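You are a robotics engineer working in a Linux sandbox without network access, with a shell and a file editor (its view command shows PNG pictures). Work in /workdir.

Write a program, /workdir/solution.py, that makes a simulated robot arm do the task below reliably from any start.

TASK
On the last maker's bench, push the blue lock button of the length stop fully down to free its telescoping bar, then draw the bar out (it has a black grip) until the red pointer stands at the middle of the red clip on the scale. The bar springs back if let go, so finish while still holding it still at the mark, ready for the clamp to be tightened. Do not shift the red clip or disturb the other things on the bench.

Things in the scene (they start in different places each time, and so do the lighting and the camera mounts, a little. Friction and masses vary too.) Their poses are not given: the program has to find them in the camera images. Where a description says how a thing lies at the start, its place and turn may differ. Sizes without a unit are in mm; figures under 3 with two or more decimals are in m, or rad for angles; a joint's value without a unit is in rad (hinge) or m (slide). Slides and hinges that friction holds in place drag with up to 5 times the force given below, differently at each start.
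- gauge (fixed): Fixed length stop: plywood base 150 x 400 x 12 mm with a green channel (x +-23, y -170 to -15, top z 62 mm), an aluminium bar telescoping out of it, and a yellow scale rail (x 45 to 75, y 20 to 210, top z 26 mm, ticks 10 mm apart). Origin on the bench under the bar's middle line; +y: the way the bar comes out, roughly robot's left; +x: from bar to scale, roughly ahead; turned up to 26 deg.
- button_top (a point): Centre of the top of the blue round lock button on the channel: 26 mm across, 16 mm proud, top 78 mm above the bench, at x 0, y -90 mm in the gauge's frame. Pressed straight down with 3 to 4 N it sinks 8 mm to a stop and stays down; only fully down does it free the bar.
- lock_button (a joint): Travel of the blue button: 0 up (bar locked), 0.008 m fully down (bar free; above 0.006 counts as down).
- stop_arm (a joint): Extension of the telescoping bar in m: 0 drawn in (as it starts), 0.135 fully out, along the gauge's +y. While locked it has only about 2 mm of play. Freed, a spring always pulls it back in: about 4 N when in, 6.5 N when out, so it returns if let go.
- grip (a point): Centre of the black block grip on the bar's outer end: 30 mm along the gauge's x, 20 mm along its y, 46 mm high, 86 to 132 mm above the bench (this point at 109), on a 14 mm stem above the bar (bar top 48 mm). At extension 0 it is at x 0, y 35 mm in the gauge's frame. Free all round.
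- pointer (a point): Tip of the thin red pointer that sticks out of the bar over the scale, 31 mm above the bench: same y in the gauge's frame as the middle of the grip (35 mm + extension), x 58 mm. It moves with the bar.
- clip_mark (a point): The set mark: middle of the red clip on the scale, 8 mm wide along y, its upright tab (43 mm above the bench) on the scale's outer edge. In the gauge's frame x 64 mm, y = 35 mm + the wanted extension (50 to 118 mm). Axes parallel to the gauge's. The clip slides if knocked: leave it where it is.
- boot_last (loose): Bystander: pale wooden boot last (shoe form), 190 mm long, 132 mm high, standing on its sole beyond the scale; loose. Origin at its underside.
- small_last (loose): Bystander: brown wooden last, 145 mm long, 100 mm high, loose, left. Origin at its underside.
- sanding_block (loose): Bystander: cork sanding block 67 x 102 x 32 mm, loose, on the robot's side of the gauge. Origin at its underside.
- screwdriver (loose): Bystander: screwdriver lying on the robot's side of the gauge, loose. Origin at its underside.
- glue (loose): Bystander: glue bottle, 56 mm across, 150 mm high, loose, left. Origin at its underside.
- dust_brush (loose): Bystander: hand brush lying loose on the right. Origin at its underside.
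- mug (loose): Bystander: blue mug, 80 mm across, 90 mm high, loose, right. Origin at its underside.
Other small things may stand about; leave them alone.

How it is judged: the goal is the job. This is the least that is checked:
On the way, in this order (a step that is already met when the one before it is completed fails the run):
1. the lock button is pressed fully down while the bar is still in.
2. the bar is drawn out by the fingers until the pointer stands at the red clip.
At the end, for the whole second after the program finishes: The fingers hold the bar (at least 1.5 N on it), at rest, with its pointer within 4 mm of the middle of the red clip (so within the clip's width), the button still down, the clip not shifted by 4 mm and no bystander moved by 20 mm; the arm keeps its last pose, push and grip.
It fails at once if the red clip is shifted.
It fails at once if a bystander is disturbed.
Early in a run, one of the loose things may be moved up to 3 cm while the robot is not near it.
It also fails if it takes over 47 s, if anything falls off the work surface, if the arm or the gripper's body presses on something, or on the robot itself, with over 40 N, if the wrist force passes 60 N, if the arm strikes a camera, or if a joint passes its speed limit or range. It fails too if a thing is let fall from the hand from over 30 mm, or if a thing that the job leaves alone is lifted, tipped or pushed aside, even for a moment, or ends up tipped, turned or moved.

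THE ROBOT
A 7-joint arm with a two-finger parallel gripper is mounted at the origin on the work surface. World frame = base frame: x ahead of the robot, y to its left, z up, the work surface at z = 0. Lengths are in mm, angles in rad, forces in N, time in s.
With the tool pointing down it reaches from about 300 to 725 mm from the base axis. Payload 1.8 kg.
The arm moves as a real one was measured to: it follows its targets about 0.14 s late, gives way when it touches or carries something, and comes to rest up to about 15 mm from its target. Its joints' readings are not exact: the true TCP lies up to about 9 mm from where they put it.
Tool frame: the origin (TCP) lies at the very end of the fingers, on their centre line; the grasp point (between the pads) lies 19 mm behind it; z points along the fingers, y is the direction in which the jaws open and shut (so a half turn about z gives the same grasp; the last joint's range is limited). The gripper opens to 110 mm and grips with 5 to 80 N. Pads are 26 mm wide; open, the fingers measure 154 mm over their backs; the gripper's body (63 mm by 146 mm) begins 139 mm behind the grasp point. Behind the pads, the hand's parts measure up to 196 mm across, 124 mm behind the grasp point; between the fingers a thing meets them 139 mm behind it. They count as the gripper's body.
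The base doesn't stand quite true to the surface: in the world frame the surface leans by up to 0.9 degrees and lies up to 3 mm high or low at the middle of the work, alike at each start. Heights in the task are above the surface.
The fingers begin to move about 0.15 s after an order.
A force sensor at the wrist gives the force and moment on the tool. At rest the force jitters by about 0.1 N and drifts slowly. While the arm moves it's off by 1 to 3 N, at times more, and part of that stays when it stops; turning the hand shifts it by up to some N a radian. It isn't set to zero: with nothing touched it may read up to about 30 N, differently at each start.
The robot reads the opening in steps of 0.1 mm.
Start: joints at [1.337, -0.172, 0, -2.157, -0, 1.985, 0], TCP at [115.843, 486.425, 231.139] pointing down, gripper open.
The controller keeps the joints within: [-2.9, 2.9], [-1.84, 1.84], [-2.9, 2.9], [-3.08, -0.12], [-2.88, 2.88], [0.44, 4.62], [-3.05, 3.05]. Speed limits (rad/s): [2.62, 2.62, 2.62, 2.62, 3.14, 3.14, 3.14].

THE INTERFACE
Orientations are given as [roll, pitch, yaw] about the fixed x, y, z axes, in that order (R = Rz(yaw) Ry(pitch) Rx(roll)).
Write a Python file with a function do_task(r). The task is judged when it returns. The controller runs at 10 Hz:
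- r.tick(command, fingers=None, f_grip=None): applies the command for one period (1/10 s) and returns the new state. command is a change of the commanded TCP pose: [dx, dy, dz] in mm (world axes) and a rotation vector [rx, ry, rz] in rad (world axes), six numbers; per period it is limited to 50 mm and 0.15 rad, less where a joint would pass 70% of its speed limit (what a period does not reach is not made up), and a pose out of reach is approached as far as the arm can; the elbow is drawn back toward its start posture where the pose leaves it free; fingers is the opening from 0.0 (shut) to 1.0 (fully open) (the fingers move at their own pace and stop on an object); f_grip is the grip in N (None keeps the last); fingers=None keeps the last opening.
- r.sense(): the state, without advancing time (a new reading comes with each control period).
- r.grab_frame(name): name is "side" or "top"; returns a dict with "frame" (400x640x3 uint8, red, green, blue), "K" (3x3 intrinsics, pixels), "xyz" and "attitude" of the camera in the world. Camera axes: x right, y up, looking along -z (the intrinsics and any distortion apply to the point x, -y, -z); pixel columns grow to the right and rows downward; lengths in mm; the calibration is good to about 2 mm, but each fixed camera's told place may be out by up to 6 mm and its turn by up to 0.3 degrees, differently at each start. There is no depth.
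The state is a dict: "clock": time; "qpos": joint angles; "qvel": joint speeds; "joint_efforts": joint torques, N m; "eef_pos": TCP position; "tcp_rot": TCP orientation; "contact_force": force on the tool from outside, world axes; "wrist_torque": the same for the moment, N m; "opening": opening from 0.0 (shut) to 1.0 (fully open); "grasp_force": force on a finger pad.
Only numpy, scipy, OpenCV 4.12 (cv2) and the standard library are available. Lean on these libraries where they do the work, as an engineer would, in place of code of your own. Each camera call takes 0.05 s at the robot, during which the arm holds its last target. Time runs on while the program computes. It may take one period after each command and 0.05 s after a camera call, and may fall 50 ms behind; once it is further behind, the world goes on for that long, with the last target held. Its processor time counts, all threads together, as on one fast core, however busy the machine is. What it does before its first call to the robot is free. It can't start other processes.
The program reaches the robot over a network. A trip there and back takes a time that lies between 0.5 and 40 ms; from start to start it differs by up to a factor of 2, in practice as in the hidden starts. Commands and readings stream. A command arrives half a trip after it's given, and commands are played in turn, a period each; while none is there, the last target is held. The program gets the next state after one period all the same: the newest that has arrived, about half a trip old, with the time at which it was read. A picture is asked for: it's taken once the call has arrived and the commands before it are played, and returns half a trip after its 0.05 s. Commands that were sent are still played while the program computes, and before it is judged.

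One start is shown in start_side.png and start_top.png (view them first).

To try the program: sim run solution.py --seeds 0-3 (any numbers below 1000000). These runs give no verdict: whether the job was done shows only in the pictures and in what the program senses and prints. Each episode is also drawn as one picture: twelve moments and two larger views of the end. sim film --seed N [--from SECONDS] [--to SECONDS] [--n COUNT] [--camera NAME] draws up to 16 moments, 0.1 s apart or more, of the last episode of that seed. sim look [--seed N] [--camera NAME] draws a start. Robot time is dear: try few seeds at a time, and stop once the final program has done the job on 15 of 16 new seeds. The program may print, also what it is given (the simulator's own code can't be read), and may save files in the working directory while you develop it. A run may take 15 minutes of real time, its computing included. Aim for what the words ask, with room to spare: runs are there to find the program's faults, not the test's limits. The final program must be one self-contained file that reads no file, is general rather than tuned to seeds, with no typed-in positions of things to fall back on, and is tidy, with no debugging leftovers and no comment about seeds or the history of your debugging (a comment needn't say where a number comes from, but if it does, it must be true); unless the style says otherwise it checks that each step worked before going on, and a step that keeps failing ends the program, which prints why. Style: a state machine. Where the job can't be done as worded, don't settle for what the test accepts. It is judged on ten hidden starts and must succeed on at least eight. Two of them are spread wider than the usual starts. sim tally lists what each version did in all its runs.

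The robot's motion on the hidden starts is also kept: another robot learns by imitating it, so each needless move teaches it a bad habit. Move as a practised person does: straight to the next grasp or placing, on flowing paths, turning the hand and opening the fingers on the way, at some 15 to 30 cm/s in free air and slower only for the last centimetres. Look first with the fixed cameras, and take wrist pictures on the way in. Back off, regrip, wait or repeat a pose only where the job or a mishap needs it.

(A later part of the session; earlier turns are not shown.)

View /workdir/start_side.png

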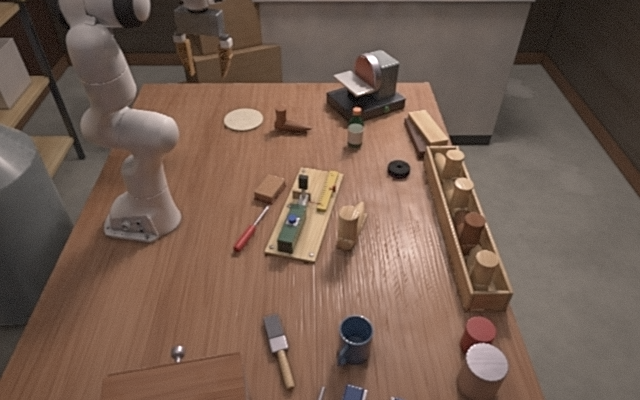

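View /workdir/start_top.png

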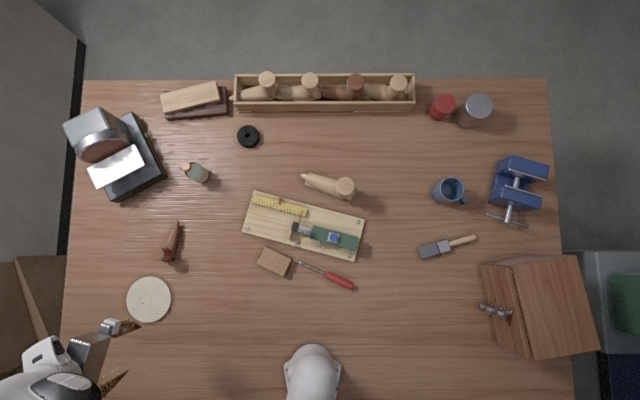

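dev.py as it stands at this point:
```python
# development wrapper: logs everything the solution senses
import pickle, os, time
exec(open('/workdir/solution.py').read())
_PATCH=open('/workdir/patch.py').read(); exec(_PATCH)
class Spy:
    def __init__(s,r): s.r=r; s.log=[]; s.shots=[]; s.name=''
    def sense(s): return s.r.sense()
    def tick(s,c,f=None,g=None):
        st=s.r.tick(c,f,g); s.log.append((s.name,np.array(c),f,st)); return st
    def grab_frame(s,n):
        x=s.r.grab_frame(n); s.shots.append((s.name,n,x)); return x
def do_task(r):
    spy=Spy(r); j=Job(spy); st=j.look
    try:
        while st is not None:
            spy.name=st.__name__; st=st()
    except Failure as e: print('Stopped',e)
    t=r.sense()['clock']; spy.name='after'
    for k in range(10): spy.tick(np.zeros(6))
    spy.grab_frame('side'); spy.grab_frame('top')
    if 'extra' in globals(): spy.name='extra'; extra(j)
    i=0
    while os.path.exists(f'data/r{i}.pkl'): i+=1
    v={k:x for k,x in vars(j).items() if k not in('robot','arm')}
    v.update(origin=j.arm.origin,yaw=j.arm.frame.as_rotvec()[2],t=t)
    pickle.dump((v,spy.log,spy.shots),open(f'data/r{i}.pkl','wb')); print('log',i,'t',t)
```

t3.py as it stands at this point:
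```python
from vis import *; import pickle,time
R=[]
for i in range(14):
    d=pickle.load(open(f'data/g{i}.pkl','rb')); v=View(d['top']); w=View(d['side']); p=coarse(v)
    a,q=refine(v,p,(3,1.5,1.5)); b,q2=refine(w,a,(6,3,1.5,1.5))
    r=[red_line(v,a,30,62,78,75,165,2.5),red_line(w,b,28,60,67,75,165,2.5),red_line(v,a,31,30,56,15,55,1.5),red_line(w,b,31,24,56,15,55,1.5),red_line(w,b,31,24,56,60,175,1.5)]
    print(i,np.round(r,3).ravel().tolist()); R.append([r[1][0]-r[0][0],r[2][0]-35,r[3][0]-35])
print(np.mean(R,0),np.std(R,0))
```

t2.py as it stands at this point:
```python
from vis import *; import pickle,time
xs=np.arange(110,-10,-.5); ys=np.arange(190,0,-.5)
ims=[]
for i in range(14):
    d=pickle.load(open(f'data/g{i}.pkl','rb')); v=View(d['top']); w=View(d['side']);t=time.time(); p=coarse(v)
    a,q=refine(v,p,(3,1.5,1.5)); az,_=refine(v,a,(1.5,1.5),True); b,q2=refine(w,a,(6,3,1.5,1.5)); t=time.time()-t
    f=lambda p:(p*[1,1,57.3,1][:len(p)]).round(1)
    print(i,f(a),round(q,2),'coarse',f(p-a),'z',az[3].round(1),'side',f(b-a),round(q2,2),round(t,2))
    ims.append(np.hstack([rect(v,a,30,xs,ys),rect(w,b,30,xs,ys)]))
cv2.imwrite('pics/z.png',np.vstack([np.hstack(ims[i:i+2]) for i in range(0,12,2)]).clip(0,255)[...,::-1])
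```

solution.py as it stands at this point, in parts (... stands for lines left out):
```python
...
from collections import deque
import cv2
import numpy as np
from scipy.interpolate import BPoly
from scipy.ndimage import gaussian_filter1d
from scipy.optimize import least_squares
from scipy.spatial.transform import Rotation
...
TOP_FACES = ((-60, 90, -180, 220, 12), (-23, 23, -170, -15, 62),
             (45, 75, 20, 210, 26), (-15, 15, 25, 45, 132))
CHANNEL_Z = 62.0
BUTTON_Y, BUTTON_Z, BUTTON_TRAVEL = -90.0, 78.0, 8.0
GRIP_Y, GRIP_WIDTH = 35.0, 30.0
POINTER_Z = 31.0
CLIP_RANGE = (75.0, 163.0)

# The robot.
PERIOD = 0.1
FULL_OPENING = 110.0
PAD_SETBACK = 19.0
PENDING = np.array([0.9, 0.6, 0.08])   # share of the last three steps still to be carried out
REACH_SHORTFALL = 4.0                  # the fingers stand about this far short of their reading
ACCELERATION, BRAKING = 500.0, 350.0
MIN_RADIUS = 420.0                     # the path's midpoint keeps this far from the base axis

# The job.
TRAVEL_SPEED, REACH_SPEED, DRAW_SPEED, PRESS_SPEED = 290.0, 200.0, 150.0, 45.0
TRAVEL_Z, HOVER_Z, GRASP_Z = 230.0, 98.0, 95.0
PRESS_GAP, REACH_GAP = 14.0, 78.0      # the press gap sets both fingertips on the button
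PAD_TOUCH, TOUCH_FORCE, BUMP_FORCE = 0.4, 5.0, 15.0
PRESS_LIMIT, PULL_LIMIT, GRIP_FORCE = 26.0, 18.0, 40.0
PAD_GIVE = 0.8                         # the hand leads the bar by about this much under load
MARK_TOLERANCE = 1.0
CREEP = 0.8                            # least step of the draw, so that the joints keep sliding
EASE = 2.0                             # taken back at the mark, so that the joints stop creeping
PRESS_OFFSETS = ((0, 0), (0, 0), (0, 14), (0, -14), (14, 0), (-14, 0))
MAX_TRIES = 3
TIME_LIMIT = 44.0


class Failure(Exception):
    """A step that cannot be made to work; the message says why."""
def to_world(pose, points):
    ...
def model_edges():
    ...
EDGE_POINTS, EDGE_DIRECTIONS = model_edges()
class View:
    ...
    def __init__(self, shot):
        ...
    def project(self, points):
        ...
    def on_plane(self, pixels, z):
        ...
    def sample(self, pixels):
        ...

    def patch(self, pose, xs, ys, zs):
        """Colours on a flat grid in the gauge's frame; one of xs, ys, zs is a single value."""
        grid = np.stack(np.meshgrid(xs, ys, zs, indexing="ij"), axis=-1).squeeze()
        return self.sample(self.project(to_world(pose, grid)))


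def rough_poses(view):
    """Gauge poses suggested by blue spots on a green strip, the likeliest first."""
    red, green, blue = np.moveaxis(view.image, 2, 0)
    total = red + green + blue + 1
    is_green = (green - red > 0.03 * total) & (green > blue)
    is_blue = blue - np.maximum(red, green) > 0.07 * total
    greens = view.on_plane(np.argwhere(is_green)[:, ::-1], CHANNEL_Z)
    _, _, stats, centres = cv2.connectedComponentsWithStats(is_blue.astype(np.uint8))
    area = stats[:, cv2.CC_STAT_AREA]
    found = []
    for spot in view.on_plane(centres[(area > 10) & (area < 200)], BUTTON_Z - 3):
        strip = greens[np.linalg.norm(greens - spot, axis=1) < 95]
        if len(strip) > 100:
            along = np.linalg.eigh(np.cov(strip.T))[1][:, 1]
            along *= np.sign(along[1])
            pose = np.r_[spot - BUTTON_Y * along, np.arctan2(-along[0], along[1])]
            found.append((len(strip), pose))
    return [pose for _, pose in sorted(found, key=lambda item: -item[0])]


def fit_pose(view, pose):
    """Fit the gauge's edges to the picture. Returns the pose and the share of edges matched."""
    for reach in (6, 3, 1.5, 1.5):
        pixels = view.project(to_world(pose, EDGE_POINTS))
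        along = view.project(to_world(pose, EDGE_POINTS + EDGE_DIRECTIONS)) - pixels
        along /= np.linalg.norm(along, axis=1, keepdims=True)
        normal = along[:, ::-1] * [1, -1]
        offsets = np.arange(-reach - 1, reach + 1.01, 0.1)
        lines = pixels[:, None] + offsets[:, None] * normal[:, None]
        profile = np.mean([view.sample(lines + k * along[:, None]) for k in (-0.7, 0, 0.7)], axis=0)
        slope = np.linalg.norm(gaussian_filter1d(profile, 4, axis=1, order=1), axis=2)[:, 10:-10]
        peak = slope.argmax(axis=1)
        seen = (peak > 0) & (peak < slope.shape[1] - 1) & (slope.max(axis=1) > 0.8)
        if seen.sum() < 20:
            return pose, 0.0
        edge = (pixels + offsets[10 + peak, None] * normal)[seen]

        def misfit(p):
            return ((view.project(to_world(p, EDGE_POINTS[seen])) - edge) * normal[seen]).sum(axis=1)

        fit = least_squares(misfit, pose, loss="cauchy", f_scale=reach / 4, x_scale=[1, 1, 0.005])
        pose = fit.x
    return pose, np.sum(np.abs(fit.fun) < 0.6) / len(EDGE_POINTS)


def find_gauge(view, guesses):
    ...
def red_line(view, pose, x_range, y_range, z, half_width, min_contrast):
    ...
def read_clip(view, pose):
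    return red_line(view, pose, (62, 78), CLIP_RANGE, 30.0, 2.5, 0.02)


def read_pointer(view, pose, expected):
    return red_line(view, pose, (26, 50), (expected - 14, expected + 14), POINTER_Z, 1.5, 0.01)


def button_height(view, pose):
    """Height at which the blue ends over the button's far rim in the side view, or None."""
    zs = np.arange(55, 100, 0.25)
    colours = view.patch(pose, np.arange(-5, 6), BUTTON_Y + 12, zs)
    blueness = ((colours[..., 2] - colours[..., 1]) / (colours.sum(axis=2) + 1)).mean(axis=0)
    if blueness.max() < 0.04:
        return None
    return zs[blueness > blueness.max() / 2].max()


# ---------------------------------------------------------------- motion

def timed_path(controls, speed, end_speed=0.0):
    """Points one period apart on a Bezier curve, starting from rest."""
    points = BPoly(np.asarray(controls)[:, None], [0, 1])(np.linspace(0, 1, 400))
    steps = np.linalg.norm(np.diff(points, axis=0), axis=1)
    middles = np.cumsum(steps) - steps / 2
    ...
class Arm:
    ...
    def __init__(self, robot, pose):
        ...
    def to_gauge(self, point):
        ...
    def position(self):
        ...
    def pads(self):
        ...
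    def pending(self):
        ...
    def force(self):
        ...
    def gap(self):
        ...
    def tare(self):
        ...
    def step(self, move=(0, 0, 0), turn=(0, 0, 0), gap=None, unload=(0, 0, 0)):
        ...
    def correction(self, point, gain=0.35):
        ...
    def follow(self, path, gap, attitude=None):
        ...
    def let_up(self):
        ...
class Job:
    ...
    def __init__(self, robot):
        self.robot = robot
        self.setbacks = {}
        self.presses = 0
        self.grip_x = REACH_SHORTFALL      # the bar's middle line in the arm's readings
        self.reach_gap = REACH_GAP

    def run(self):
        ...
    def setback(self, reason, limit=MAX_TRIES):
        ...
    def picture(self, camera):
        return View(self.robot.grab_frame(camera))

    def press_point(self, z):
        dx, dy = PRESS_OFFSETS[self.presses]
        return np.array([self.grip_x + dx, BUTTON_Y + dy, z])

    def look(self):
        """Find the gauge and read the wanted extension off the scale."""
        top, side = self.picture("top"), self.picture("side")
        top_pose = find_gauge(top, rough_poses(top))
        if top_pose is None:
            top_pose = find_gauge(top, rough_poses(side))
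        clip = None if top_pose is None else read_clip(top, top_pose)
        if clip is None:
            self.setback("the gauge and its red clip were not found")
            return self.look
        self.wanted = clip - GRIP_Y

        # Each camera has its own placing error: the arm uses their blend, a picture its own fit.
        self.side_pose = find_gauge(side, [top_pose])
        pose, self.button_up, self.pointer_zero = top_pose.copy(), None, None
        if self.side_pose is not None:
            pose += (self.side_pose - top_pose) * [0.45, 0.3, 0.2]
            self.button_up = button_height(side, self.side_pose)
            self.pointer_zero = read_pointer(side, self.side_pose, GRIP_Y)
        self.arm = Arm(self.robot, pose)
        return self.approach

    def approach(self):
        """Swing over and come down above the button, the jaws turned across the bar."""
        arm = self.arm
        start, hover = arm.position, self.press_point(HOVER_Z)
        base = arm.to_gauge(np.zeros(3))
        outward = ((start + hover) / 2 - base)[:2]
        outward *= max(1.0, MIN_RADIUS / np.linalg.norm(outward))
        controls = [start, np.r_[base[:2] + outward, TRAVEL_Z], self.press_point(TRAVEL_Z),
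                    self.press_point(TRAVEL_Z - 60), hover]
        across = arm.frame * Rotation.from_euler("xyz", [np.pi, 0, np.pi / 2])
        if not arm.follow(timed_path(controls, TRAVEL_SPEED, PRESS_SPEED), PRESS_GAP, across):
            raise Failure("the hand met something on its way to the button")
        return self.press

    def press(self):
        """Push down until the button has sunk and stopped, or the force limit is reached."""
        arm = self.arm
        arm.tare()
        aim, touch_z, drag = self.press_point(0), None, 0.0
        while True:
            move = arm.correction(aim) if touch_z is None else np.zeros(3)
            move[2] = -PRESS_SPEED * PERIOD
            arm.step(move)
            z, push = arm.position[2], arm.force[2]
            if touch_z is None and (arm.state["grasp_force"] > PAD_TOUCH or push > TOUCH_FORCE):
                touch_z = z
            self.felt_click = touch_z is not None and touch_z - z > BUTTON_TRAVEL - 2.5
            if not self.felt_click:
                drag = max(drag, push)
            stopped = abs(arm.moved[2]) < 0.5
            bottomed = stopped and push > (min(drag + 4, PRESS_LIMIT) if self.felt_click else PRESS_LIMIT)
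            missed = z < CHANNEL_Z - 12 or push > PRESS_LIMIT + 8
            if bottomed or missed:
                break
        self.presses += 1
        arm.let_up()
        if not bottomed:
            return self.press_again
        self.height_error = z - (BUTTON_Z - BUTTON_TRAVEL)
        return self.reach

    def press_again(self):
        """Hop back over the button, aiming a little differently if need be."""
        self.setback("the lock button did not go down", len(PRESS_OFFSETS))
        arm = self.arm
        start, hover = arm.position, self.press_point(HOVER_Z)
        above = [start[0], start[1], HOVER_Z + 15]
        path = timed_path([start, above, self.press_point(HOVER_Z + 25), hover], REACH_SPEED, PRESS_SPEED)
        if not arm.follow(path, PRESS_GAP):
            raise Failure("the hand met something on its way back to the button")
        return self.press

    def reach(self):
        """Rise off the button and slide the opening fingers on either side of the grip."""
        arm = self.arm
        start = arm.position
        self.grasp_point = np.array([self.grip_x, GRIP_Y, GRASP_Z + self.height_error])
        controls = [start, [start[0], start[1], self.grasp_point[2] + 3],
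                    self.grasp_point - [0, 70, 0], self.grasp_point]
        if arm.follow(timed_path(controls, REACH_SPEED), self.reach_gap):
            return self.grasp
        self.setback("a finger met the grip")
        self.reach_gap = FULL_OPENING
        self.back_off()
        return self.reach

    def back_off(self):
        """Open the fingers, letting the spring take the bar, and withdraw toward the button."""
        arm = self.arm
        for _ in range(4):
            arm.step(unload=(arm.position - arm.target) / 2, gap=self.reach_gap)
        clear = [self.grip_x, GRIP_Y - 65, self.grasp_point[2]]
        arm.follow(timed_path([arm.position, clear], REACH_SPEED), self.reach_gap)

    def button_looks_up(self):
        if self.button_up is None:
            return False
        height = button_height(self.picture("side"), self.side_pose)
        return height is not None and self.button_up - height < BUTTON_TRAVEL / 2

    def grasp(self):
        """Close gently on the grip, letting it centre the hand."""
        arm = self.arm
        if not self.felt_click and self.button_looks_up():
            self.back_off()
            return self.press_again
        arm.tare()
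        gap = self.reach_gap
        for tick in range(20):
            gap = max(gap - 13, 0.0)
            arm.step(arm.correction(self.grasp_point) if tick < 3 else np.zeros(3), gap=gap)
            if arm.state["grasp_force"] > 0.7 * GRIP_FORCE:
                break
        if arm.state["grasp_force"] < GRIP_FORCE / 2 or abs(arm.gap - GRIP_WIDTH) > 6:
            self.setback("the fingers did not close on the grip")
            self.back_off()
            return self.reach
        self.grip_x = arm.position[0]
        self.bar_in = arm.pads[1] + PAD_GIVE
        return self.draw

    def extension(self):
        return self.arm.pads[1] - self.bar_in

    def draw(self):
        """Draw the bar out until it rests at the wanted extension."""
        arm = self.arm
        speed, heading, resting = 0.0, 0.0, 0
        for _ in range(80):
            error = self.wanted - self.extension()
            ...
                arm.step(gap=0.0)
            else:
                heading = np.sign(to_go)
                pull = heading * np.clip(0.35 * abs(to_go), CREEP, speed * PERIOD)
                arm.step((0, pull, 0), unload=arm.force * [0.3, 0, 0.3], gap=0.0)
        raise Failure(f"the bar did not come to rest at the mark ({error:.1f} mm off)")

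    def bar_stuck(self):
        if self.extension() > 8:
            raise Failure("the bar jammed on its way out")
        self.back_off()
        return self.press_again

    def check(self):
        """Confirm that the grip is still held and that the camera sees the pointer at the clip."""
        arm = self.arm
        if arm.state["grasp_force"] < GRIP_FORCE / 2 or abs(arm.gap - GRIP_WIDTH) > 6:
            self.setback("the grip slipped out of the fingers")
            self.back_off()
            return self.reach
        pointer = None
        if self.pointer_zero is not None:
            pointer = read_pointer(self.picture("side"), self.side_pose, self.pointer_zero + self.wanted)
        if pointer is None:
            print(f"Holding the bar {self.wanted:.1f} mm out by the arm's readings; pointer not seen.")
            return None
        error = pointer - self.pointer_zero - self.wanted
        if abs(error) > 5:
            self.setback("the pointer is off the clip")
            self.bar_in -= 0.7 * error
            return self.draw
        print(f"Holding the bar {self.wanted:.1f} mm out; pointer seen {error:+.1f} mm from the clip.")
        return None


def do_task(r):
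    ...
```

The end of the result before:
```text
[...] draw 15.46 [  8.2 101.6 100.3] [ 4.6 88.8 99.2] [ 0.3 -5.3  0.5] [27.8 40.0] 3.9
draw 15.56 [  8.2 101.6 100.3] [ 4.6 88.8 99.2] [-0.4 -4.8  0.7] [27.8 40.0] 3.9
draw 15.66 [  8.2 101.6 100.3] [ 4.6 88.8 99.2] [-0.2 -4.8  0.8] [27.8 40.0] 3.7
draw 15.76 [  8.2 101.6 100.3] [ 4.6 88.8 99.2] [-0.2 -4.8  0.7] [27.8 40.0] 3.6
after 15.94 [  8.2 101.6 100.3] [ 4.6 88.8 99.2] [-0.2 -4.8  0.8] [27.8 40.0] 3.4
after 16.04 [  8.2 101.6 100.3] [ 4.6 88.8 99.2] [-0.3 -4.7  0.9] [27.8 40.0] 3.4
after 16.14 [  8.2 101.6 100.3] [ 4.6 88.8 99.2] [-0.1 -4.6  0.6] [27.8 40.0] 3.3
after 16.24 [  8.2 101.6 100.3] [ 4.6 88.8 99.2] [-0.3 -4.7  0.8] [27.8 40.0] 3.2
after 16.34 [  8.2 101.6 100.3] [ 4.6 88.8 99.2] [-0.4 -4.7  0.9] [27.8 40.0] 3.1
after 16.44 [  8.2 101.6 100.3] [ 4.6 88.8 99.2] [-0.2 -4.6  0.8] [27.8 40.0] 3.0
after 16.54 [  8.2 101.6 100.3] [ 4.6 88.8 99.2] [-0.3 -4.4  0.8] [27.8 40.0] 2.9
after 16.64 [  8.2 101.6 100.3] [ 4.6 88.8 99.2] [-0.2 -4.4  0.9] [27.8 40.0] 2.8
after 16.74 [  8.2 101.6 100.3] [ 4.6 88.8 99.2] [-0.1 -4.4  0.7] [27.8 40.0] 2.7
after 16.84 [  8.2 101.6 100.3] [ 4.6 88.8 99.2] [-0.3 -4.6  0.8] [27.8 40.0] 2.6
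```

```bash
cd /workdir; python3 - <<'E'
s=open('solution.py').read()
def rep(a,b):
    global s
    assert s.count(a)==1,a
    s=s.replace(a,b)
def cut(a,b,new=''):
    global s
    i=s.index(a); j=s.index(b,i); s=s[:i]+new+s[j:]
cut('def button_height','# ---------------------------------------------------------------- motion')
cut('    def button_looks_up','    def grasp(')
rep('''        if not self.felt_click and self.button_looks_up():
            self.back_off()
            return self.press_again
''','')
cut("        pose, self.button_up","        self.arm = Arm",'''        pose = top_pose.copy()
        if self.side_pose is not None:
            pose += (self.side_pose - top_pose) * [0.45, 0.3, 0.2]
            self.pointer_zero = read_pointer(side, self.side_pose, GRIP_Y) or GRIP_Y
''')
rep("if self.pointer_zero is not None:","if self.side_pose is not None:")
rep("((0, 0), (0, 0), (0, 14)","((0, 0), (0, 14)")
rep("POINTER_Z, 1.5, 0.01)","POINTER_Z, 1.5, 0.011)")
cut("            self.felt_click =","        self.height_error",'''            sunk = 0.0 if touch_z is None else touch_z - z
            nearly_down = sunk > BUTTON_TRAVEL - 2.5
            if not nearly_down:
                drag = max(drag, push)
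            enough = min(drag + 4, PRESS_LIMIT) if nearly_down else PRESS_LIMIT
            bottomed = abs(arm.moved[2]) < 0.5 and push > enough
            if bottomed or push > PRESS_LIMIT + 8 or z < CHANNEL_Z - 12:
                break
        self.presses += 1
        self.button_moved |= bottomed and sunk > 2.5
        arm.let_up()
        if not (bottomed and self.button_moved):
            return self.press_again
''')
rep('''        self.presses = 0
''','''        self.presses = 0
        self.button_moved = False
''')
rep('''        if arm.state["grasp_force"] < GRIP_FORCE / 2 or abs(arm.gap - GRIP_WIDTH) > 6:
            self.setback("the fingers did''','''        if not self.holding():
            self.setback("the fingers did''')
rep('''        arm = self.arm
        if arm.state["grasp_force"] < GRIP_FORCE / 2 or abs(arm.gap - GRIP_WIDTH) > 6:
''','''        if not self.holding():
''')
rep('''    def extension(self):
        return self.arm.pads[1] - self.bar_in

''','')
rep('''    def look(self):''','''    def holding(self):
        return self.arm.state["grasp_force"] > GRIP_FORCE / 2 and abs(self.arm.gap - GRIP_WIDTH) < 6

    def extension(self):
        return self.arm.pads[1] - self.bar_in

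    def look(self):''')
rep('''    def bar_stuck(self):
''','''    def bar_stuck(self):
        """A bar that stays in is still locked: let go and return to the button."""
''')
rep("Hop back over the button, aiming a little differently if need be.","Hop back over the button, aiming a little differently.")
open('solution.py','w').write(s)
E
cat solution.py | sed -n '/^class Job/,$p'
echo "PRESS_OFFSETS=((0,-38),)+PRESS_OFFSETS[1:]" > patch.py; sim run dev.py --seeds 11 | grep -v drawn; : > patch.py
```

```text
class Job:
    """The state machine: each state does one step, checks it and returns the next state."""

    def __init__(self, robot):
        self.robot = robot
        self.setbacks = {}
        self.presses = 0
        self.button_moved = False
        self.grip_x = REACH_SHORTFALL      # the bar's middle line in the arm's readings
        self.reach_gap = REACH_GAP

    def run(self):
        state = self.look
        while state is not None:
            state = state()

    def setback(self, reason, limit=MAX_TRIES):
        self.setbacks[reason] = self.setbacks.get(reason, 0) + 1
        if self.setbacks[reason] >= limit:
            raise Failure(f"{reason} ({limit} tries)")
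        print(f"Trying again: {reason}.")

    def picture(self, camera):
        return View(self.robot.grab_frame(camera))

    def press_point(self, z):
        dx, dy = PRESS_OFFSETS[self.presses]
        return np.array([self.grip_x + dx, BUTTON_Y + dy, z])

    def holding(self):
        return self.arm.state["grasp_force"] > GRIP_FORCE / 2 and abs(self.arm.gap - GRIP_WIDTH) < 6

    def extension(self):
        return self.arm.pads[1] - self.bar_in

    def look(self):
        """Find the gauge and read the wanted extension off the scale."""
        top, side = self.picture("top"), self.picture("side")
        top_pose = find_gauge(top, rough_poses(top))
        if top_pose is None:
            top_pose = find_gauge(top, rough_poses(side))
        clip = None if top_pose is None else read_clip(top, top_pose)
        if clip is None:
            self.setback("the gauge and its red clip were not found")
            return self.look
        self.wanted = clip - GRIP_Y

        # Each camera has its own placing error: the arm uses their blend, a picture its own fit.
        self.side_pose = find_gauge(side, [top_pose])
        pose = top_pose.copy()
        if self.side_pose is not None:
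            pose += (self.side_pose - top_pose) * [0.45, 0.3, 0.2]
            self.pointer_zero = read_pointer(side, self.side_pose, GRIP_Y) or GRIP_Y
        self.arm = Arm(self.robot, pose)
        return self.approach

    def approach(self):
        """Swing over and come down above the button, the jaws turned across the bar."""
        arm = self.arm
        start, hover = arm.position, self.press_point(HOVER_Z)
        base = arm.to_gauge(np.zeros(3))
        outward = ((start + hover) / 2 - base)[:2]
        outward *= max(1.0, MIN_RADIUS / np.linalg.norm(outward))
        controls = [start, np.r_[base[:2] + outward, TRAVEL_Z], self.press_point(TRAVEL_Z),
                    self.press_point(TRAVEL_Z - 60), hover]
        across = arm.frame * Rotation.from_euler("xyz", [np.pi, 0, np.pi / 2])
        if not arm.follow(timed_path(controls, TRAVEL_SPEED, PRESS_SPEED), PRESS_GAP, across):
            raise Failure("the hand met something on its way to the button")
        return self.press

    def press(self):
        """Push down until the button has sunk and stopped, or the force limit is reached."""
        arm = self.arm
        arm.tare()
        aim, touch_z, drag = self.press_point(0), None, 0.0
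        while True:
            move = arm.correction(aim) if touch_z is None else np.zeros(3)
            move[2] = -PRESS_SPEED * PERIOD
            arm.step(move)
            z, push = arm.position[2], arm.force[2]
            if touch_z is None and (arm.state["grasp_force"] > PAD_TOUCH or push > TOUCH_FORCE):
                touch_z = z
            sunk = 0.0 if touch_z is None else touch_z - z
            nearly_down = sunk > BUTTON_TRAVEL - 2.5
            if not nearly_down:
                drag = max(drag, push)
            enough = min(drag + 4, PRESS_LIMIT) if nearly_down else PRESS_LIMIT
            bottomed = abs(arm.moved[2]) < 0.5 and push > enough
            if bottomed or push > PRESS_LIMIT + 8 or z < CHANNEL_Z - 12:
                break
        self.presses += 1
        self.button_moved |= bottomed and sunk > 2.5
        arm.let_up()
        if not (bottomed and self.button_moved):
            return self.press_again
        self.height_error = z - (BUTTON_Z - BUTTON_TRAVEL)
        return self.reach

    def press_again(self):
        """Hop back over the button, aiming a little differently."""
        self.setback("the lock button did not go down", len(PRESS_OFFSETS))
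        arm = self.arm
        start, hover = arm.position, self.press_point(HOVER_Z)
        above = [start[0], start[1], HOVER_Z + 15]
        path = timed_path([start, above, self.press_point(HOVER_Z + 25), hover], REACH_SPEED, PRESS_SPEED)
        if not arm.follow(path, PRESS_GAP):
            raise Failure("the hand met something on its way back to the button")
        return self.press

    def reach(self):
        """Rise off the button and slide the opening fingers on either side of the grip."""
        arm = self.arm
        start = arm.position
        self.grasp_point = np.array([self.grip_x, GRIP_Y, GRASP_Z + self.height_error])
        controls = [start, [start[0], start[1], self.grasp_point[2] + 3],
                    self.grasp_point - [0, 70, 0], self.grasp_point]
        if arm.follow(timed_path(controls, REACH_SPEED), self.reach_gap):
            return self.grasp
        self.setback("a finger met the grip")
        self.reach_gap = FULL_OPENING
        self.back_off()
        return self.reach

    def back_off(self):
        """Open the fingers, letting the spring take the bar, and withdraw toward the button."""
        arm = self.arm
        for _ in range(4):
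            arm.step(unload=(arm.position - arm.target) / 2, gap=self.reach_gap)
        clear = [self.grip_x, GRIP_Y - 65, self.grasp_point[2]]
        arm.follow(timed_path([arm.position, clear], REACH_SPEED), self.reach_gap)

    def grasp(self):
        """Close gently on the grip, letting it centre the hand."""
        arm = self.arm
        arm.tare()
        gap = self.reach_gap
        for tick in range(20):
            gap = max(gap - 13, 0.0)
            arm.step(arm.correction(self.grasp_point) if tick < 3 else np.zeros(3), gap=gap)
            if arm.state["grasp_force"] > 0.7 * GRIP_FORCE:
                break
        if not self.holding():
            self.setback("the fingers did not close on the grip")
            self.back_off()
            return self.reach
        self.grip_x = arm.position[0]
        self.bar_in = arm.pads[1] + PAD_GIVE
        return self.draw

    def draw(self):
        """Draw the bar out until it rests at the wanted extension."""
        arm = self.arm
        speed, heading, resting = 0.0, 0.0, 0
        for _ in range(80):
            error = self.wanted - self.extension()
            resting = resting + 1 if abs(error) < MARK_TOLERANCE and abs(arm.moved[1]) < 0.15 else 0
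            if resting >= 3:
                return self.check
            if -arm.force[1] > PULL_LIMIT:
                return self.bar_stuck
            speed = min(speed + ACCELERATION * PERIOD, DRAW_SPEED)
            to_go = error - arm.pending[1]
            if abs(error) < MARK_TOLERANCE and abs(to_go) < MARK_TOLERANCE:
                arm.step(unload=(0, -heading * EASE, 0), gap=0.0)
                heading = 0.0
            elif abs(to_go) < CREEP / 2 or to_go * error < 0:
                arm.step(gap=0.0)
            else:
                heading = np.sign(to_go)
                pull = heading * np.clip(0.35 * abs(to_go), CREEP, speed * PERIOD)
                arm.step((0, pull, 0), unload=arm.force * [0.3, 0, 0.3], gap=0.0)
        raise Failure(f"the bar did not come to rest at the mark ({error:.1f} mm off)")

    def bar_stuck(self):
        """A bar that stays in is still locked: let go and return to the button."""
        if self.extension() > 8:
            raise Failure("the bar jammed on its way out")
        self.back_off()
        return self.press_again

    def check(self):
        """Confirm that the grip is still held and that the camera sees the pointer at the clip."""
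        if not self.holding():
            self.setback("the grip slipped out of the fingers")
            self.back_off()
            return self.reach
        pointer = None
        if self.side_pose is not None:
            pointer = read_pointer(self.picture("side"), self.side_pose, self.pointer_zero + self.wanted)
        if pointer is None:
            print(f"Holding the bar {self.wanted:.1f} mm out by the arm's readings; pointer not seen.")
            return None
        error = pointer - self.pointer_zero - self.wanted
        if abs(error) > 5:
            self.setback("the pointer is off the clip")
            self.bar_in -= 0.7 * error
            return self.draw
        print(f"Holding the bar {self.wanted:.1f} mm out; pointer seen {error:+.1f} mm from the clip.")
        return None


def do_task(r):
    try:
        Job(r).run()
    except Failure as reason:
        print(f"Stopped: {reason}.")
seed 11: ran (13.61 s)
  peaks (forces smoothed over 0.04 s; joint_speed as a share of its limit): {'wrist_N': 33.22, 'joint_speed': 0.2}
  printed:
    Trying again: the lock button did not go down.
    Holding the bar 61.0 mm out by the arm's readings; pointer not seen.
    log 13 t 11.125
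1 run
```

```bash
cd /workdir; python3 - <<'E'
s=open('solution.py').read()
def rep(a,b):
    global s
    assert s.count(a)==1,a
    s=s.replace(a,b)
rep('''            bottomed = abs(arm.moved[2]) < 0.5 and push > enough
            if bottomed or push > PRESS_LIMIT + 8 or z < CHANNEL_Z - 12:
''','''            bottomed = (abs(arm.moved[2]) < 0.5 and push > enough) or push > PRESS_LIMIT + 6
            if bottomed or z < CHANNEL_Z - 12:
''')
rep("0.4, 5.0, 15.0","0.4, 5.0, 18.0")
rep("26.0, 18.0, 40.0","26.0, 20.0, 40.0")
open('solution.py','w').write(s)
E
python3 - <<'E'
from solution import *; import pickle
for name,f in dict(dark=lambda x:x*.5,bright=lambda x:x*1.4,warm=lambda x:x*[1.1,1,.88],warmer=lambda x:x*[1.18,1,.8],cool=lambda x:x*[.88,1,1.12],haze=lambda x:x*.6+80).items():
    out=[]
    for i in range(14):
        d=pickle.load(open(f'data/g{i}.pkl','rb')); c=d['top'][0]; t=View(c); ref=read_clip(t,find_gauge(t,rough_poses(t)))
        t=View(dict(c,frame=np.clip(f(c['frame']*1.),0,255))); p=find_gauge(t,rough_poses(t))
        k=None if p is None else read_clip(t,p); out.append(None if k is None else float(k-ref))
    print(name,out)
E
```

```text
dark [0.0, 0.0, 0.0, 0.0, 0.0, 0.25, 0.25, 0.0, 0.0, 0.0, 0.0, 0.0, 0.0, 0.0]
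bright [-0.25, 0.0, -0.25, 0.0, 0.0, 0.0, 0.0, 0.0, 0.0, -0.25, -0.5, 0.0, 0.0, -0.25]
warm [0.0, 0.0, 0.0, 0.0, None, 0.25, None, 0.0, 0.0, 0.0, 0.0, 0.0, -0.25, None]
warmer [None, None, None, None, None, None, None, None, None, None, None, None, None, None]
cool [0.0, 0.0, 0.0, 0.0, 0.0, 0.0, 0.0, 0.0, 0.0, 0.0, 0.0, 0.0, 0.0, 0.0]
haze [None, None, None, None, None, None, None, None, None, None, None, None, None, None]
```

```bash
cd /workdir; python3 - <<'E'
s=open('solution.py').read()
i=s.index('def rough_poses'); j=s.index('def fit_pose')
s=s[:i]+'''def rough_poses(view):
    """Gauge poses suggested by blue spots on a green strip, the likeliest first."""
    for warmth, vividness in LIGHTINGS:
        red, green, blue = np.moveaxis(view.image * np.float32([1 / warmth, 1, warmth]), 2, 0)
        level = vividness * (red + green + blue + 1)
        is_green = (green - red > 0.03 * level) & (green > blue)
        is_blue = blue - np.maximum(red, green) > 0.07 * level
        greens = view.on_plane(np.argwhere(is_green)[:, ::-1], CHANNEL_Z)
        _, _, stats, centres = cv2.connectedComponentsWithStats(is_blue.astype(np.uint8))
        area = stats[:, cv2.CC_STAT_AREA]
        found = []
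        for spot in view.on_plane(centres[(area > 10) & (area < 200)], BUTTON_Z - 3):
            strip = greens[np.linalg.norm(greens - spot, axis=1) < 95]
            if len(strip) > 100:
                along = np.linalg.eigh(np.cov(strip.T))[1][:, 1]
                along *= np.sign(along[1])
                pose = np.r_[spot - BUTTON_Y * along, np.arctan2(-along[0], along[1])]
                found.append((len(strip), pose))
        found.sort(key=lambda item: -item[0])
        yield from (pose for _, pose in found[:2])


'''+s[j:]
s=s.replace('''
# The robot.''','''
# Lightings tried in turn, as (red over green gain, colour strength): plain, washed out, warm.
LIGHTINGS = ((1.0, 1.0), (1.0, 0.45), (1.15, 0.7))

# The robot.''')
open('solution.py','w').write(s)
E
python3 - <<'E'
from solution import *; import pickle
for name,f in dict(warm=lambda x:x*[1.1,1,.88],warmer=lambda x:x*[1.18,1,.8],haze=lambda x:x*.6+80).items():
    out=[]
    for i in range(14):
        d=pickle.load(open(f'data/g{i}.pkl','rb')); c=d['top'][0]; t=View(c); ref=read_clip(t,find_gauge(t,rough_poses(t)))
        t=View(dict(c,frame=np.clip(f(c['frame']*1.),0,255))); p=find_gauge(t,rough_poses(t))
        k=None if p is None else read_clip(t,p); out.append(None if k is None else float(k-ref))
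    print(name,out)
E
sim run solution.py --seeds 100-107
```

```text
warm [0.0, 0.0, 0.0, 0.0, 0.0, 0.25, 0.0, 0.0, 0.0, 0.0, 0.0, 0.0, -0.25, 0.0]
warmer [0.0, 0.0, 0.0, 0.0, 0.0, 0.25, 0.0, 0.0, 0.0, 0.0, 0.0, 0.0, 0.0, 0.0]
haze [0.25, 0.0, 0.25, 0.25, 0.0, 0.25, None, 0.5, -0.25, 0.0, 0.0, None, None, None]
seed 100: ran (10.86 s)
  peaks (forces smoothed over 0.04 s; joint_speed as a share of its limit): {'wrist_N': 26.96, 'joint_speed': 0.25}
  printed:
    Holding the bar 115.5 mm out; pointer seen -1.8 mm from the clip.
seed 101: ran (10.87 s)
  peaks (forces smoothed over 0.04 s; joint_speed as a share of its limit): {'wrist_N': 18.93, 'joint_speed': 0.34}
  printed:
    Holding the bar 69.5 mm out; pointer seen +0.2 mm from the clip.
seed 102: ran (10.93 s)
  peaks (forces smoothed over 0.04 s; joint_speed as a share of its limit): {'wrist_N': 27.35, 'joint_speed': 0.23}
  printed:
    Holding the bar 97.2 mm out; pointer seen -0.2 mm from the clip.
seed 103: ran (10.93 s)
  peaks (forces smoothed over 0.04 s; joint_speed as a share of its limit): {'wrist_N': 16.58, 'joint_speed': 0.33}
  printed:
    Holding the bar 107.2 mm out; pointer seen +1.0 mm from the clip.
seed 104: ran (10.42 s)
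  peaks (forces smoothed over 0.04 s; joint_speed as a share of its limit): {'wrist_N': 20.52, 'joint_speed': 0.23}
  printed:
    Holding the bar 76.2 mm out; pointer seen +0.0 mm from the clip.
seed 105: ran (10.33 s)
  peaks (forces smoothed over 0.04 s; joint_speed as a share of its limit): {'wrist_N': 23.11, 'joint_speed': 0.24}
  printed:
    Holding the bar 76.5 mm out; pointer seen +0.2 mm from the clip.
seed 106: ran (10.73 s)
  peaks (forces smoothed over 0.04 s; joint_speed as a share of its limit): {'wrist_N': 25.65, 'joint_speed': 0.26}
  printed:
    Holding the bar 114.8 mm out; pointer seen -1.8 mm from the clip.
seed 107: ran (10.75 s)
  peaks (forces smoothed over 0.04 s; joint_speed as a share of its limit): {'wrist_N': 20.43, 'joint_speed': 0.32}
  printed:
    Holding the bar 83.2 mm out; pointer seen +0.8 mm from the clip.
seed 100 drawn, picture: /workdir/pics/film_37_100.png
seed 101 drawn, picture: /workdir/pics/film_37_101.png
seed 102 drawn, picture: /workdir/pics/film_37_102.png
seed 103 drawn, picture: /workdir/pics/film_37_103.png
seed 104 drawn, picture: /workdir/pics/film_37_104.png
seed 105 drawn, picture: /workdir/pics/film_37_105.png
seed 106 drawn, picture: /workdir/pics/film_37_106.png
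seed 107 drawn, picture: /workdir/pics/film_37_107.png
8 run
```

```bash
cd /workdir; sim run solution.py --seeds 108-115 | grep -v drawn; sim tally; python3 - <<'E'
import cv2,glob,numpy as np
t=[]
for s in range(100,116):
    im=cv2.imread(sorted(glob.glob(f'pics/film_*_{s}.png'))[-1]); c=cv2.resize(im[800:1020,820:1040],None,fx=2,fy=2,interpolation=cv2.INTER_CUBIC)
    cv2.putText(c,str(s),(5,20),0,.7,(255,255,255),2); t.append(c)
cv2.imwrite('pics/z.png',np.vstack([np.hstack(t[i:i+4]) for i in range(0,16,4)]))
E
```

View /workdir/pics/z.png

View /workdir/pics/film_37_100.png

```text
seed 108: ran (10.37 s)
  peaks (forces smoothed over 0.04 s; joint_speed as a share of its limit): {'wrist_N': 27.47, 'joint_speed': 0.23}
  printed:
    Holding the bar 66.0 mm out; pointer seen -1.8 mm from the clip.
seed 109: ran (10.82 s)
  peaks (forces smoothed over 0.04 s; joint_speed as a share of its limit): {'wrist_N': 21.9, 'joint_speed': 0.29}
  printed:
    Holding the bar 90.5 mm out by the arm's readings; pointer not seen.
seed 110: ran (10.25 s)
  peaks (forces smoothed over 0.04 s; joint_speed as a share of its limit): {'wrist_N': 25.44, 'joint_speed': 0.25}
  printed:
    Holding the bar 67.0 mm out; pointer seen +0.0 mm from the clip.
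seed 111: ran (10.83 s)
  peaks (forces smoothed over 0.04 s; joint_speed as a share of its limit): {'wrist_N': 25.39, 'joint_speed': 0.27}
  printed:
    Holding the bar 102.2 mm out; pointer seen +1.2 mm from the clip.
seed 112: ran (10.03 s)
  peaks (forces smoothed over 0.04 s; joint_speed as a share of its limit): {'wrist_N': 19.61, 'joint_speed': 0.25}
  printed:
    Holding the bar 54.2 mm out; pointer seen +0.5 mm from the clip.
seed 113: ran (10.65 s)
  peaks (forces smoothed over 0.04 s; joint_speed as a share of its limit): {'wrist_N': 22.49, 'joint_speed': 0.29}
  printed:
    Holding the bar 80.8 mm out; pointer seen +1.0 mm from the clip.
seed 114: ran (11.23 s)
  peaks (forces smoothed over 0.04 s; joint_speed as a share of its limit): {'wrist_N': 26.5, 'joint_speed': 0.33}
  printed:
    Holding the bar 90.0 mm out; pointer seen +1.5 mm from the clip.
seed 115: ran (10.53 s)
  peaks (forces smoothed over 0.04 s; joint_speed as a share of its limit): {'wrist_N': 27.27, 'joint_speed': 0.29}
  printed:
    Holding the bar 51.0 mm out; pointer seen -1.5 mm from the clip.
8 run
version 1, grab.py: 14 runs, on seeds 0-13; peak wrist force 0 N, highest fall 0 mm, largest shift of a thing to be left alone 0 mm
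version 2, exp1.py: 1 runs, on seeds 0; peak wrist force 17 N, highest fall 0 mm, largest shift of a thing to be left alone 0 mm
version 3, dev.py: 14 runs, on seeds 1-13; peak wrist force 33 N, highest fall 0 mm, largest shift of a thing to be left alone 0 mm
version 4, solution.py as it stands: 16 runs, on seeds 100-115; peak wrist force 28 N, highest fall 0 mm, largest shift of a thing to be left alone 0 mm
```

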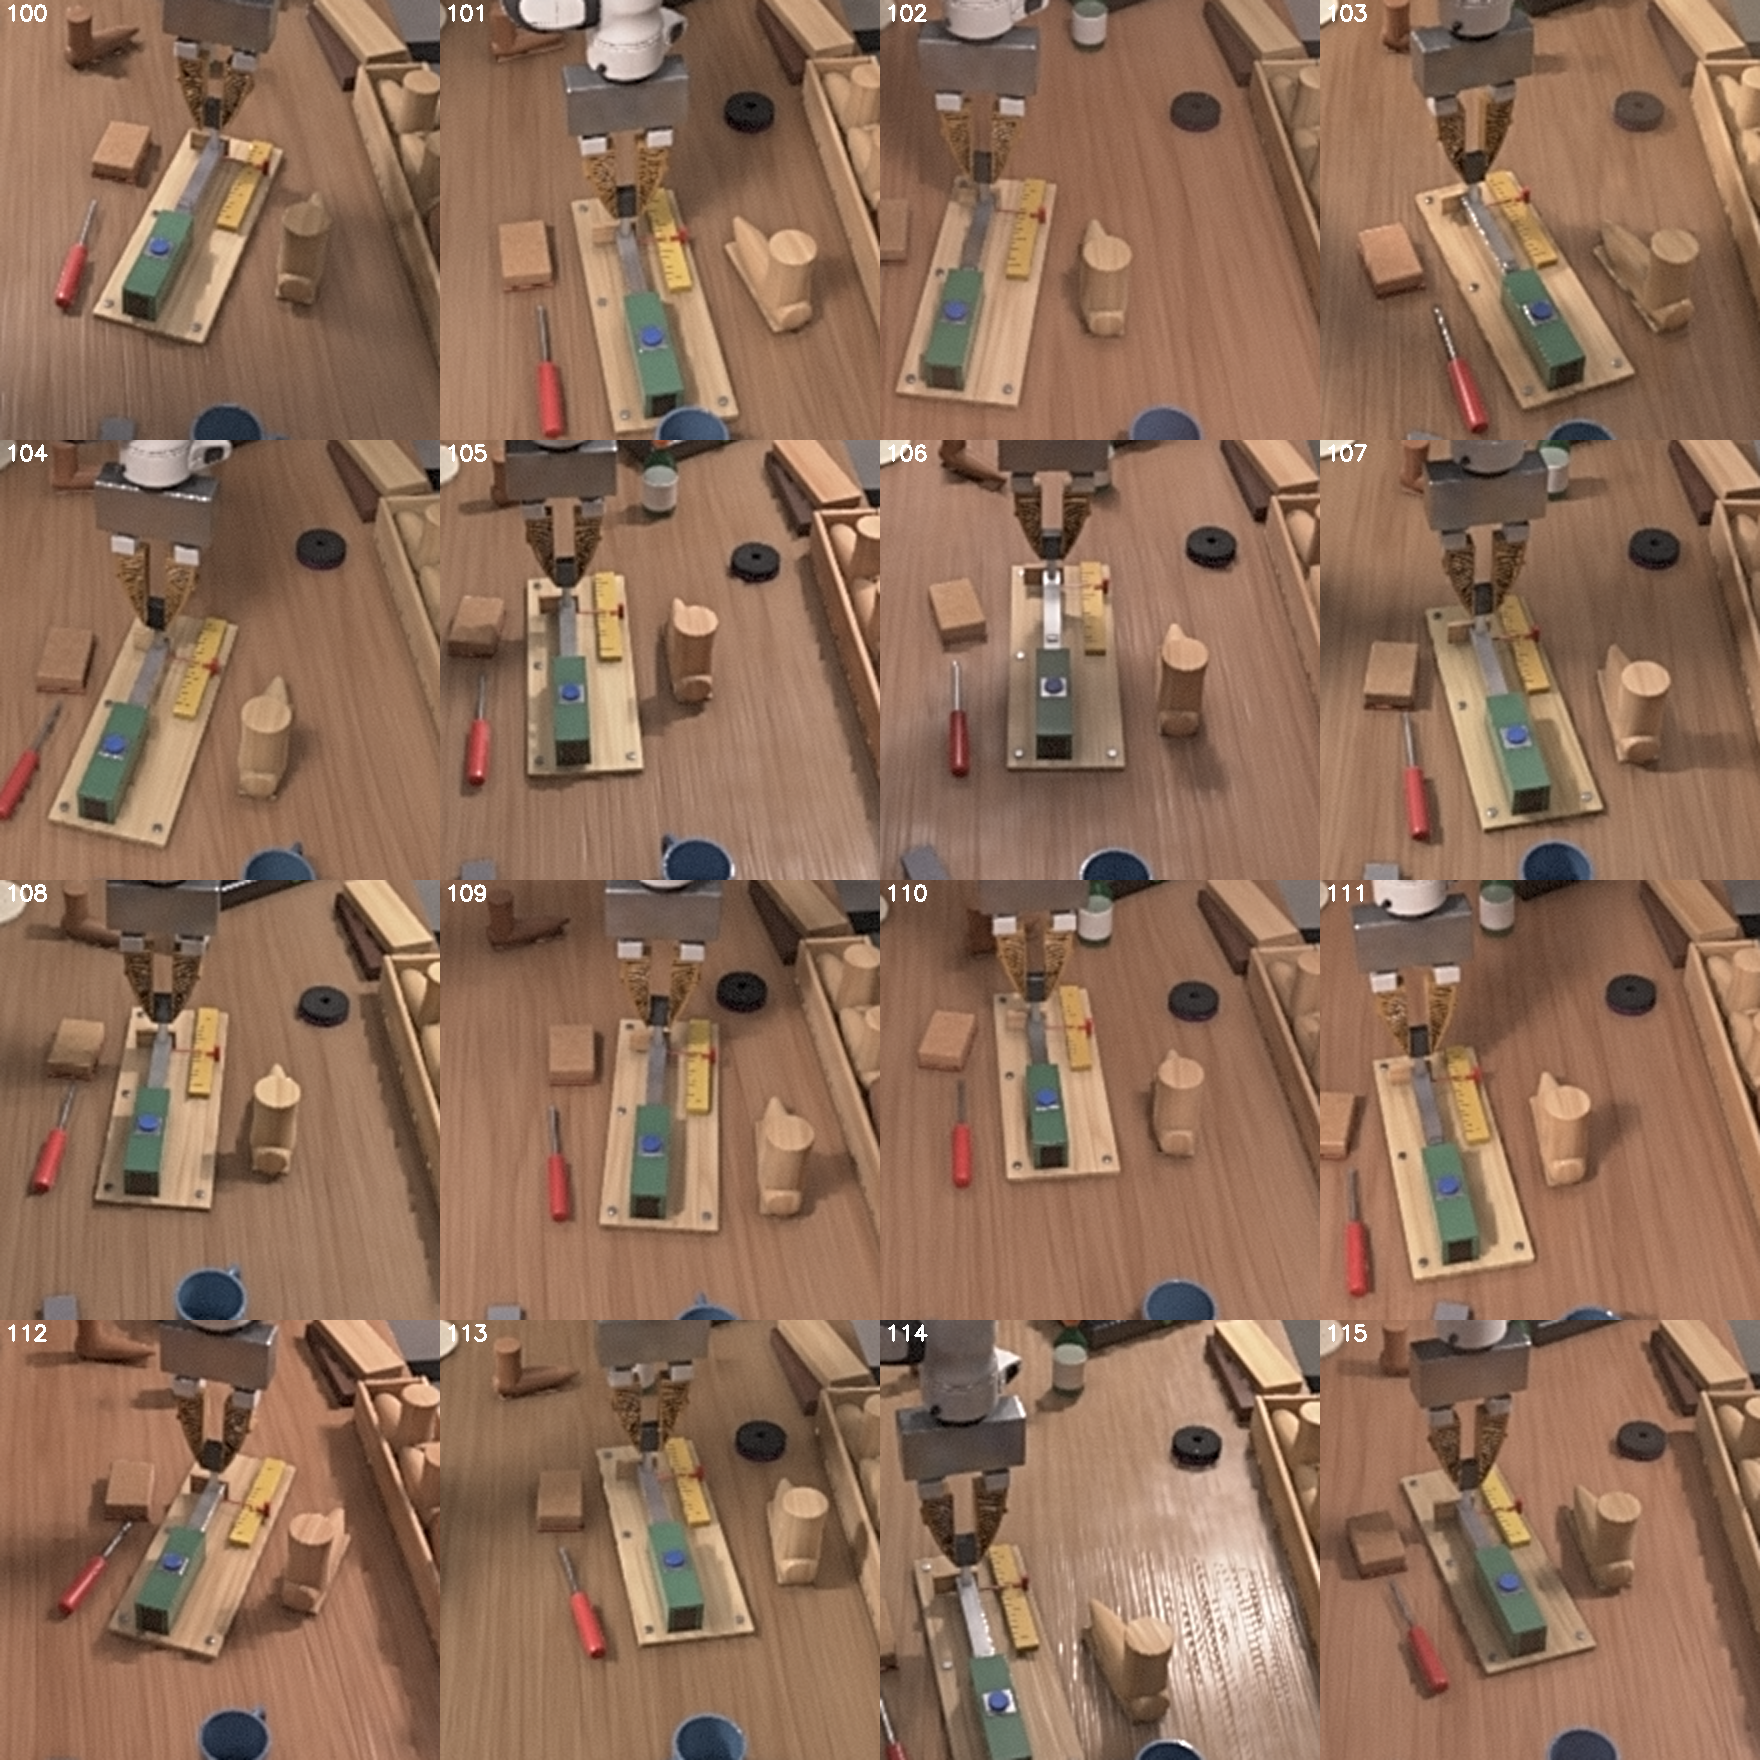

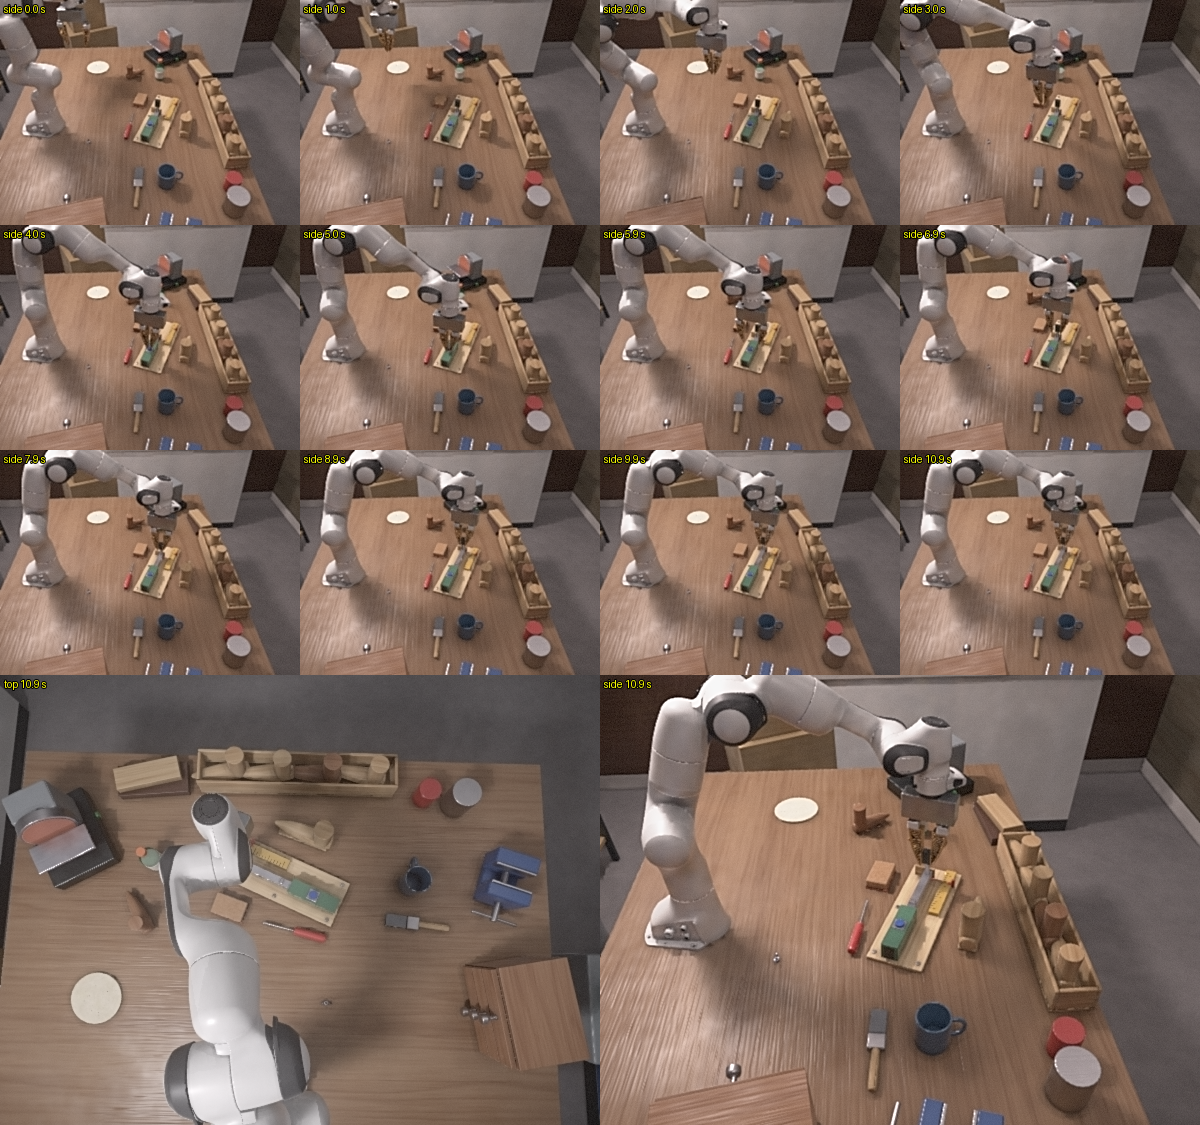

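```bash
cd /workdir; sed -n '1,55p' solution.py; python3 -m pyflakes solution.py 2>&1 | head -3; grep -nE "open\(|seed|pickle" solution.py; mkdir -p dev && mv a?.py t?.py v2.py view.py vis.py grab.py exp1.py dev.py patch.py data dev/; ls; sim tally | tail -1
```

```text
"""Free the length stop's bar with its lock button and hold it drawn out at the red clip.

The fixed cameras find the gauge and read the clip's place on the scale. The fingertips press
the button, slide on either side of the grip and draw the bar out by the distance read; the
side camera then checks the pointer. Units: mm, rad, N, s.
"""
from collections import deque

import cv2
import numpy as np
from scipy.interpolate import BPoly
from scipy.ndimage import gaussian_filter1d
from scipy.optimize import least_squares
from scipy.spatial.transform import Rotation

# The gauge, in its own frame. Top faces are (x0, x1, y0, y1, z): base, channel, scale, grip.
TOP_FACES = ((-60, 90, -180, 220, 12), (-23, 23, -170, -15, 62),
             (45, 75, 20, 210, 26), (-15, 15, 25, 45, 132))
CHANNEL_Z = 62.0
BUTTON_Y, BUTTON_Z, BUTTON_TRAVEL = -90.0, 78.0, 8.0
GRIP_Y, GRIP_WIDTH = 35.0, 30.0
POINTER_Z = 31.0
CLIP_RANGE = (75.0, 163.0)

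# Lightings tried in turn, as (red over green gain, colour strength): plain, washed out, warm.
LIGHTINGS = ((1.0, 1.0), (1.0, 0.45), (1.15, 0.7))

# The robot.
PERIOD = 0.1
FULL_OPENING = 110.0
PAD_SETBACK = 19.0
PENDING = np.array([0.9, 0.6, 0.08])   # share of the last three steps still to be carried out
REACH_SHORTFALL = 4.0                  # the fingers stand about this far short of their reading
ACCELERATION, BRAKING = 500.0, 350.0
MIN_RADIUS = 420.0                     # the path's midpoint keeps this far from the base axis

# The job.
TRAVEL_SPEED, REACH_SPEED, DRAW_SPEED, PRESS_SPEED = 290.0, 200.0, 150.0, 45.0
TRAVEL_Z, HOVER_Z, GRASP_Z = 230.0, 98.0, 95.0
PRESS_GAP, REACH_GAP = 14.0, 78.0      # the press gap sets both fingertips on the button
PAD_TOUCH, TOUCH_FORCE, BUMP_FORCE = 0.4, 5.0, 18.0
PRESS_LIMIT, PULL_LIMIT, GRIP_FORCE = 26.0, 20.0, 40.0
PAD_GIVE = 0.8                         # the hand leads the bar by about this much under load
MARK_TOLERANCE = 1.0
CREEP = 0.8                            # least step of the draw, so that the joints keep sliding
EASE = 2.0                             # taken back at the mark, so that the joints stop creeping
PRESS_OFFSETS = ((0, 0), (0, 14), (0, -14), (14, 0), (-14, 0))
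MAX_TRIES = 3
TIME_LIMIT = 44.0


class Failure(Exception):
    """A step that cannot be made to work; the message says why."""


dev
pics
solution.py
start_side.png
start_top.png
version 4, solution.py as it stands: 16 runs, on seeds 100-115; peak wrist force 28 N, highest fall 0 mm, largest shift of a thing to be left alone 0 mm
```

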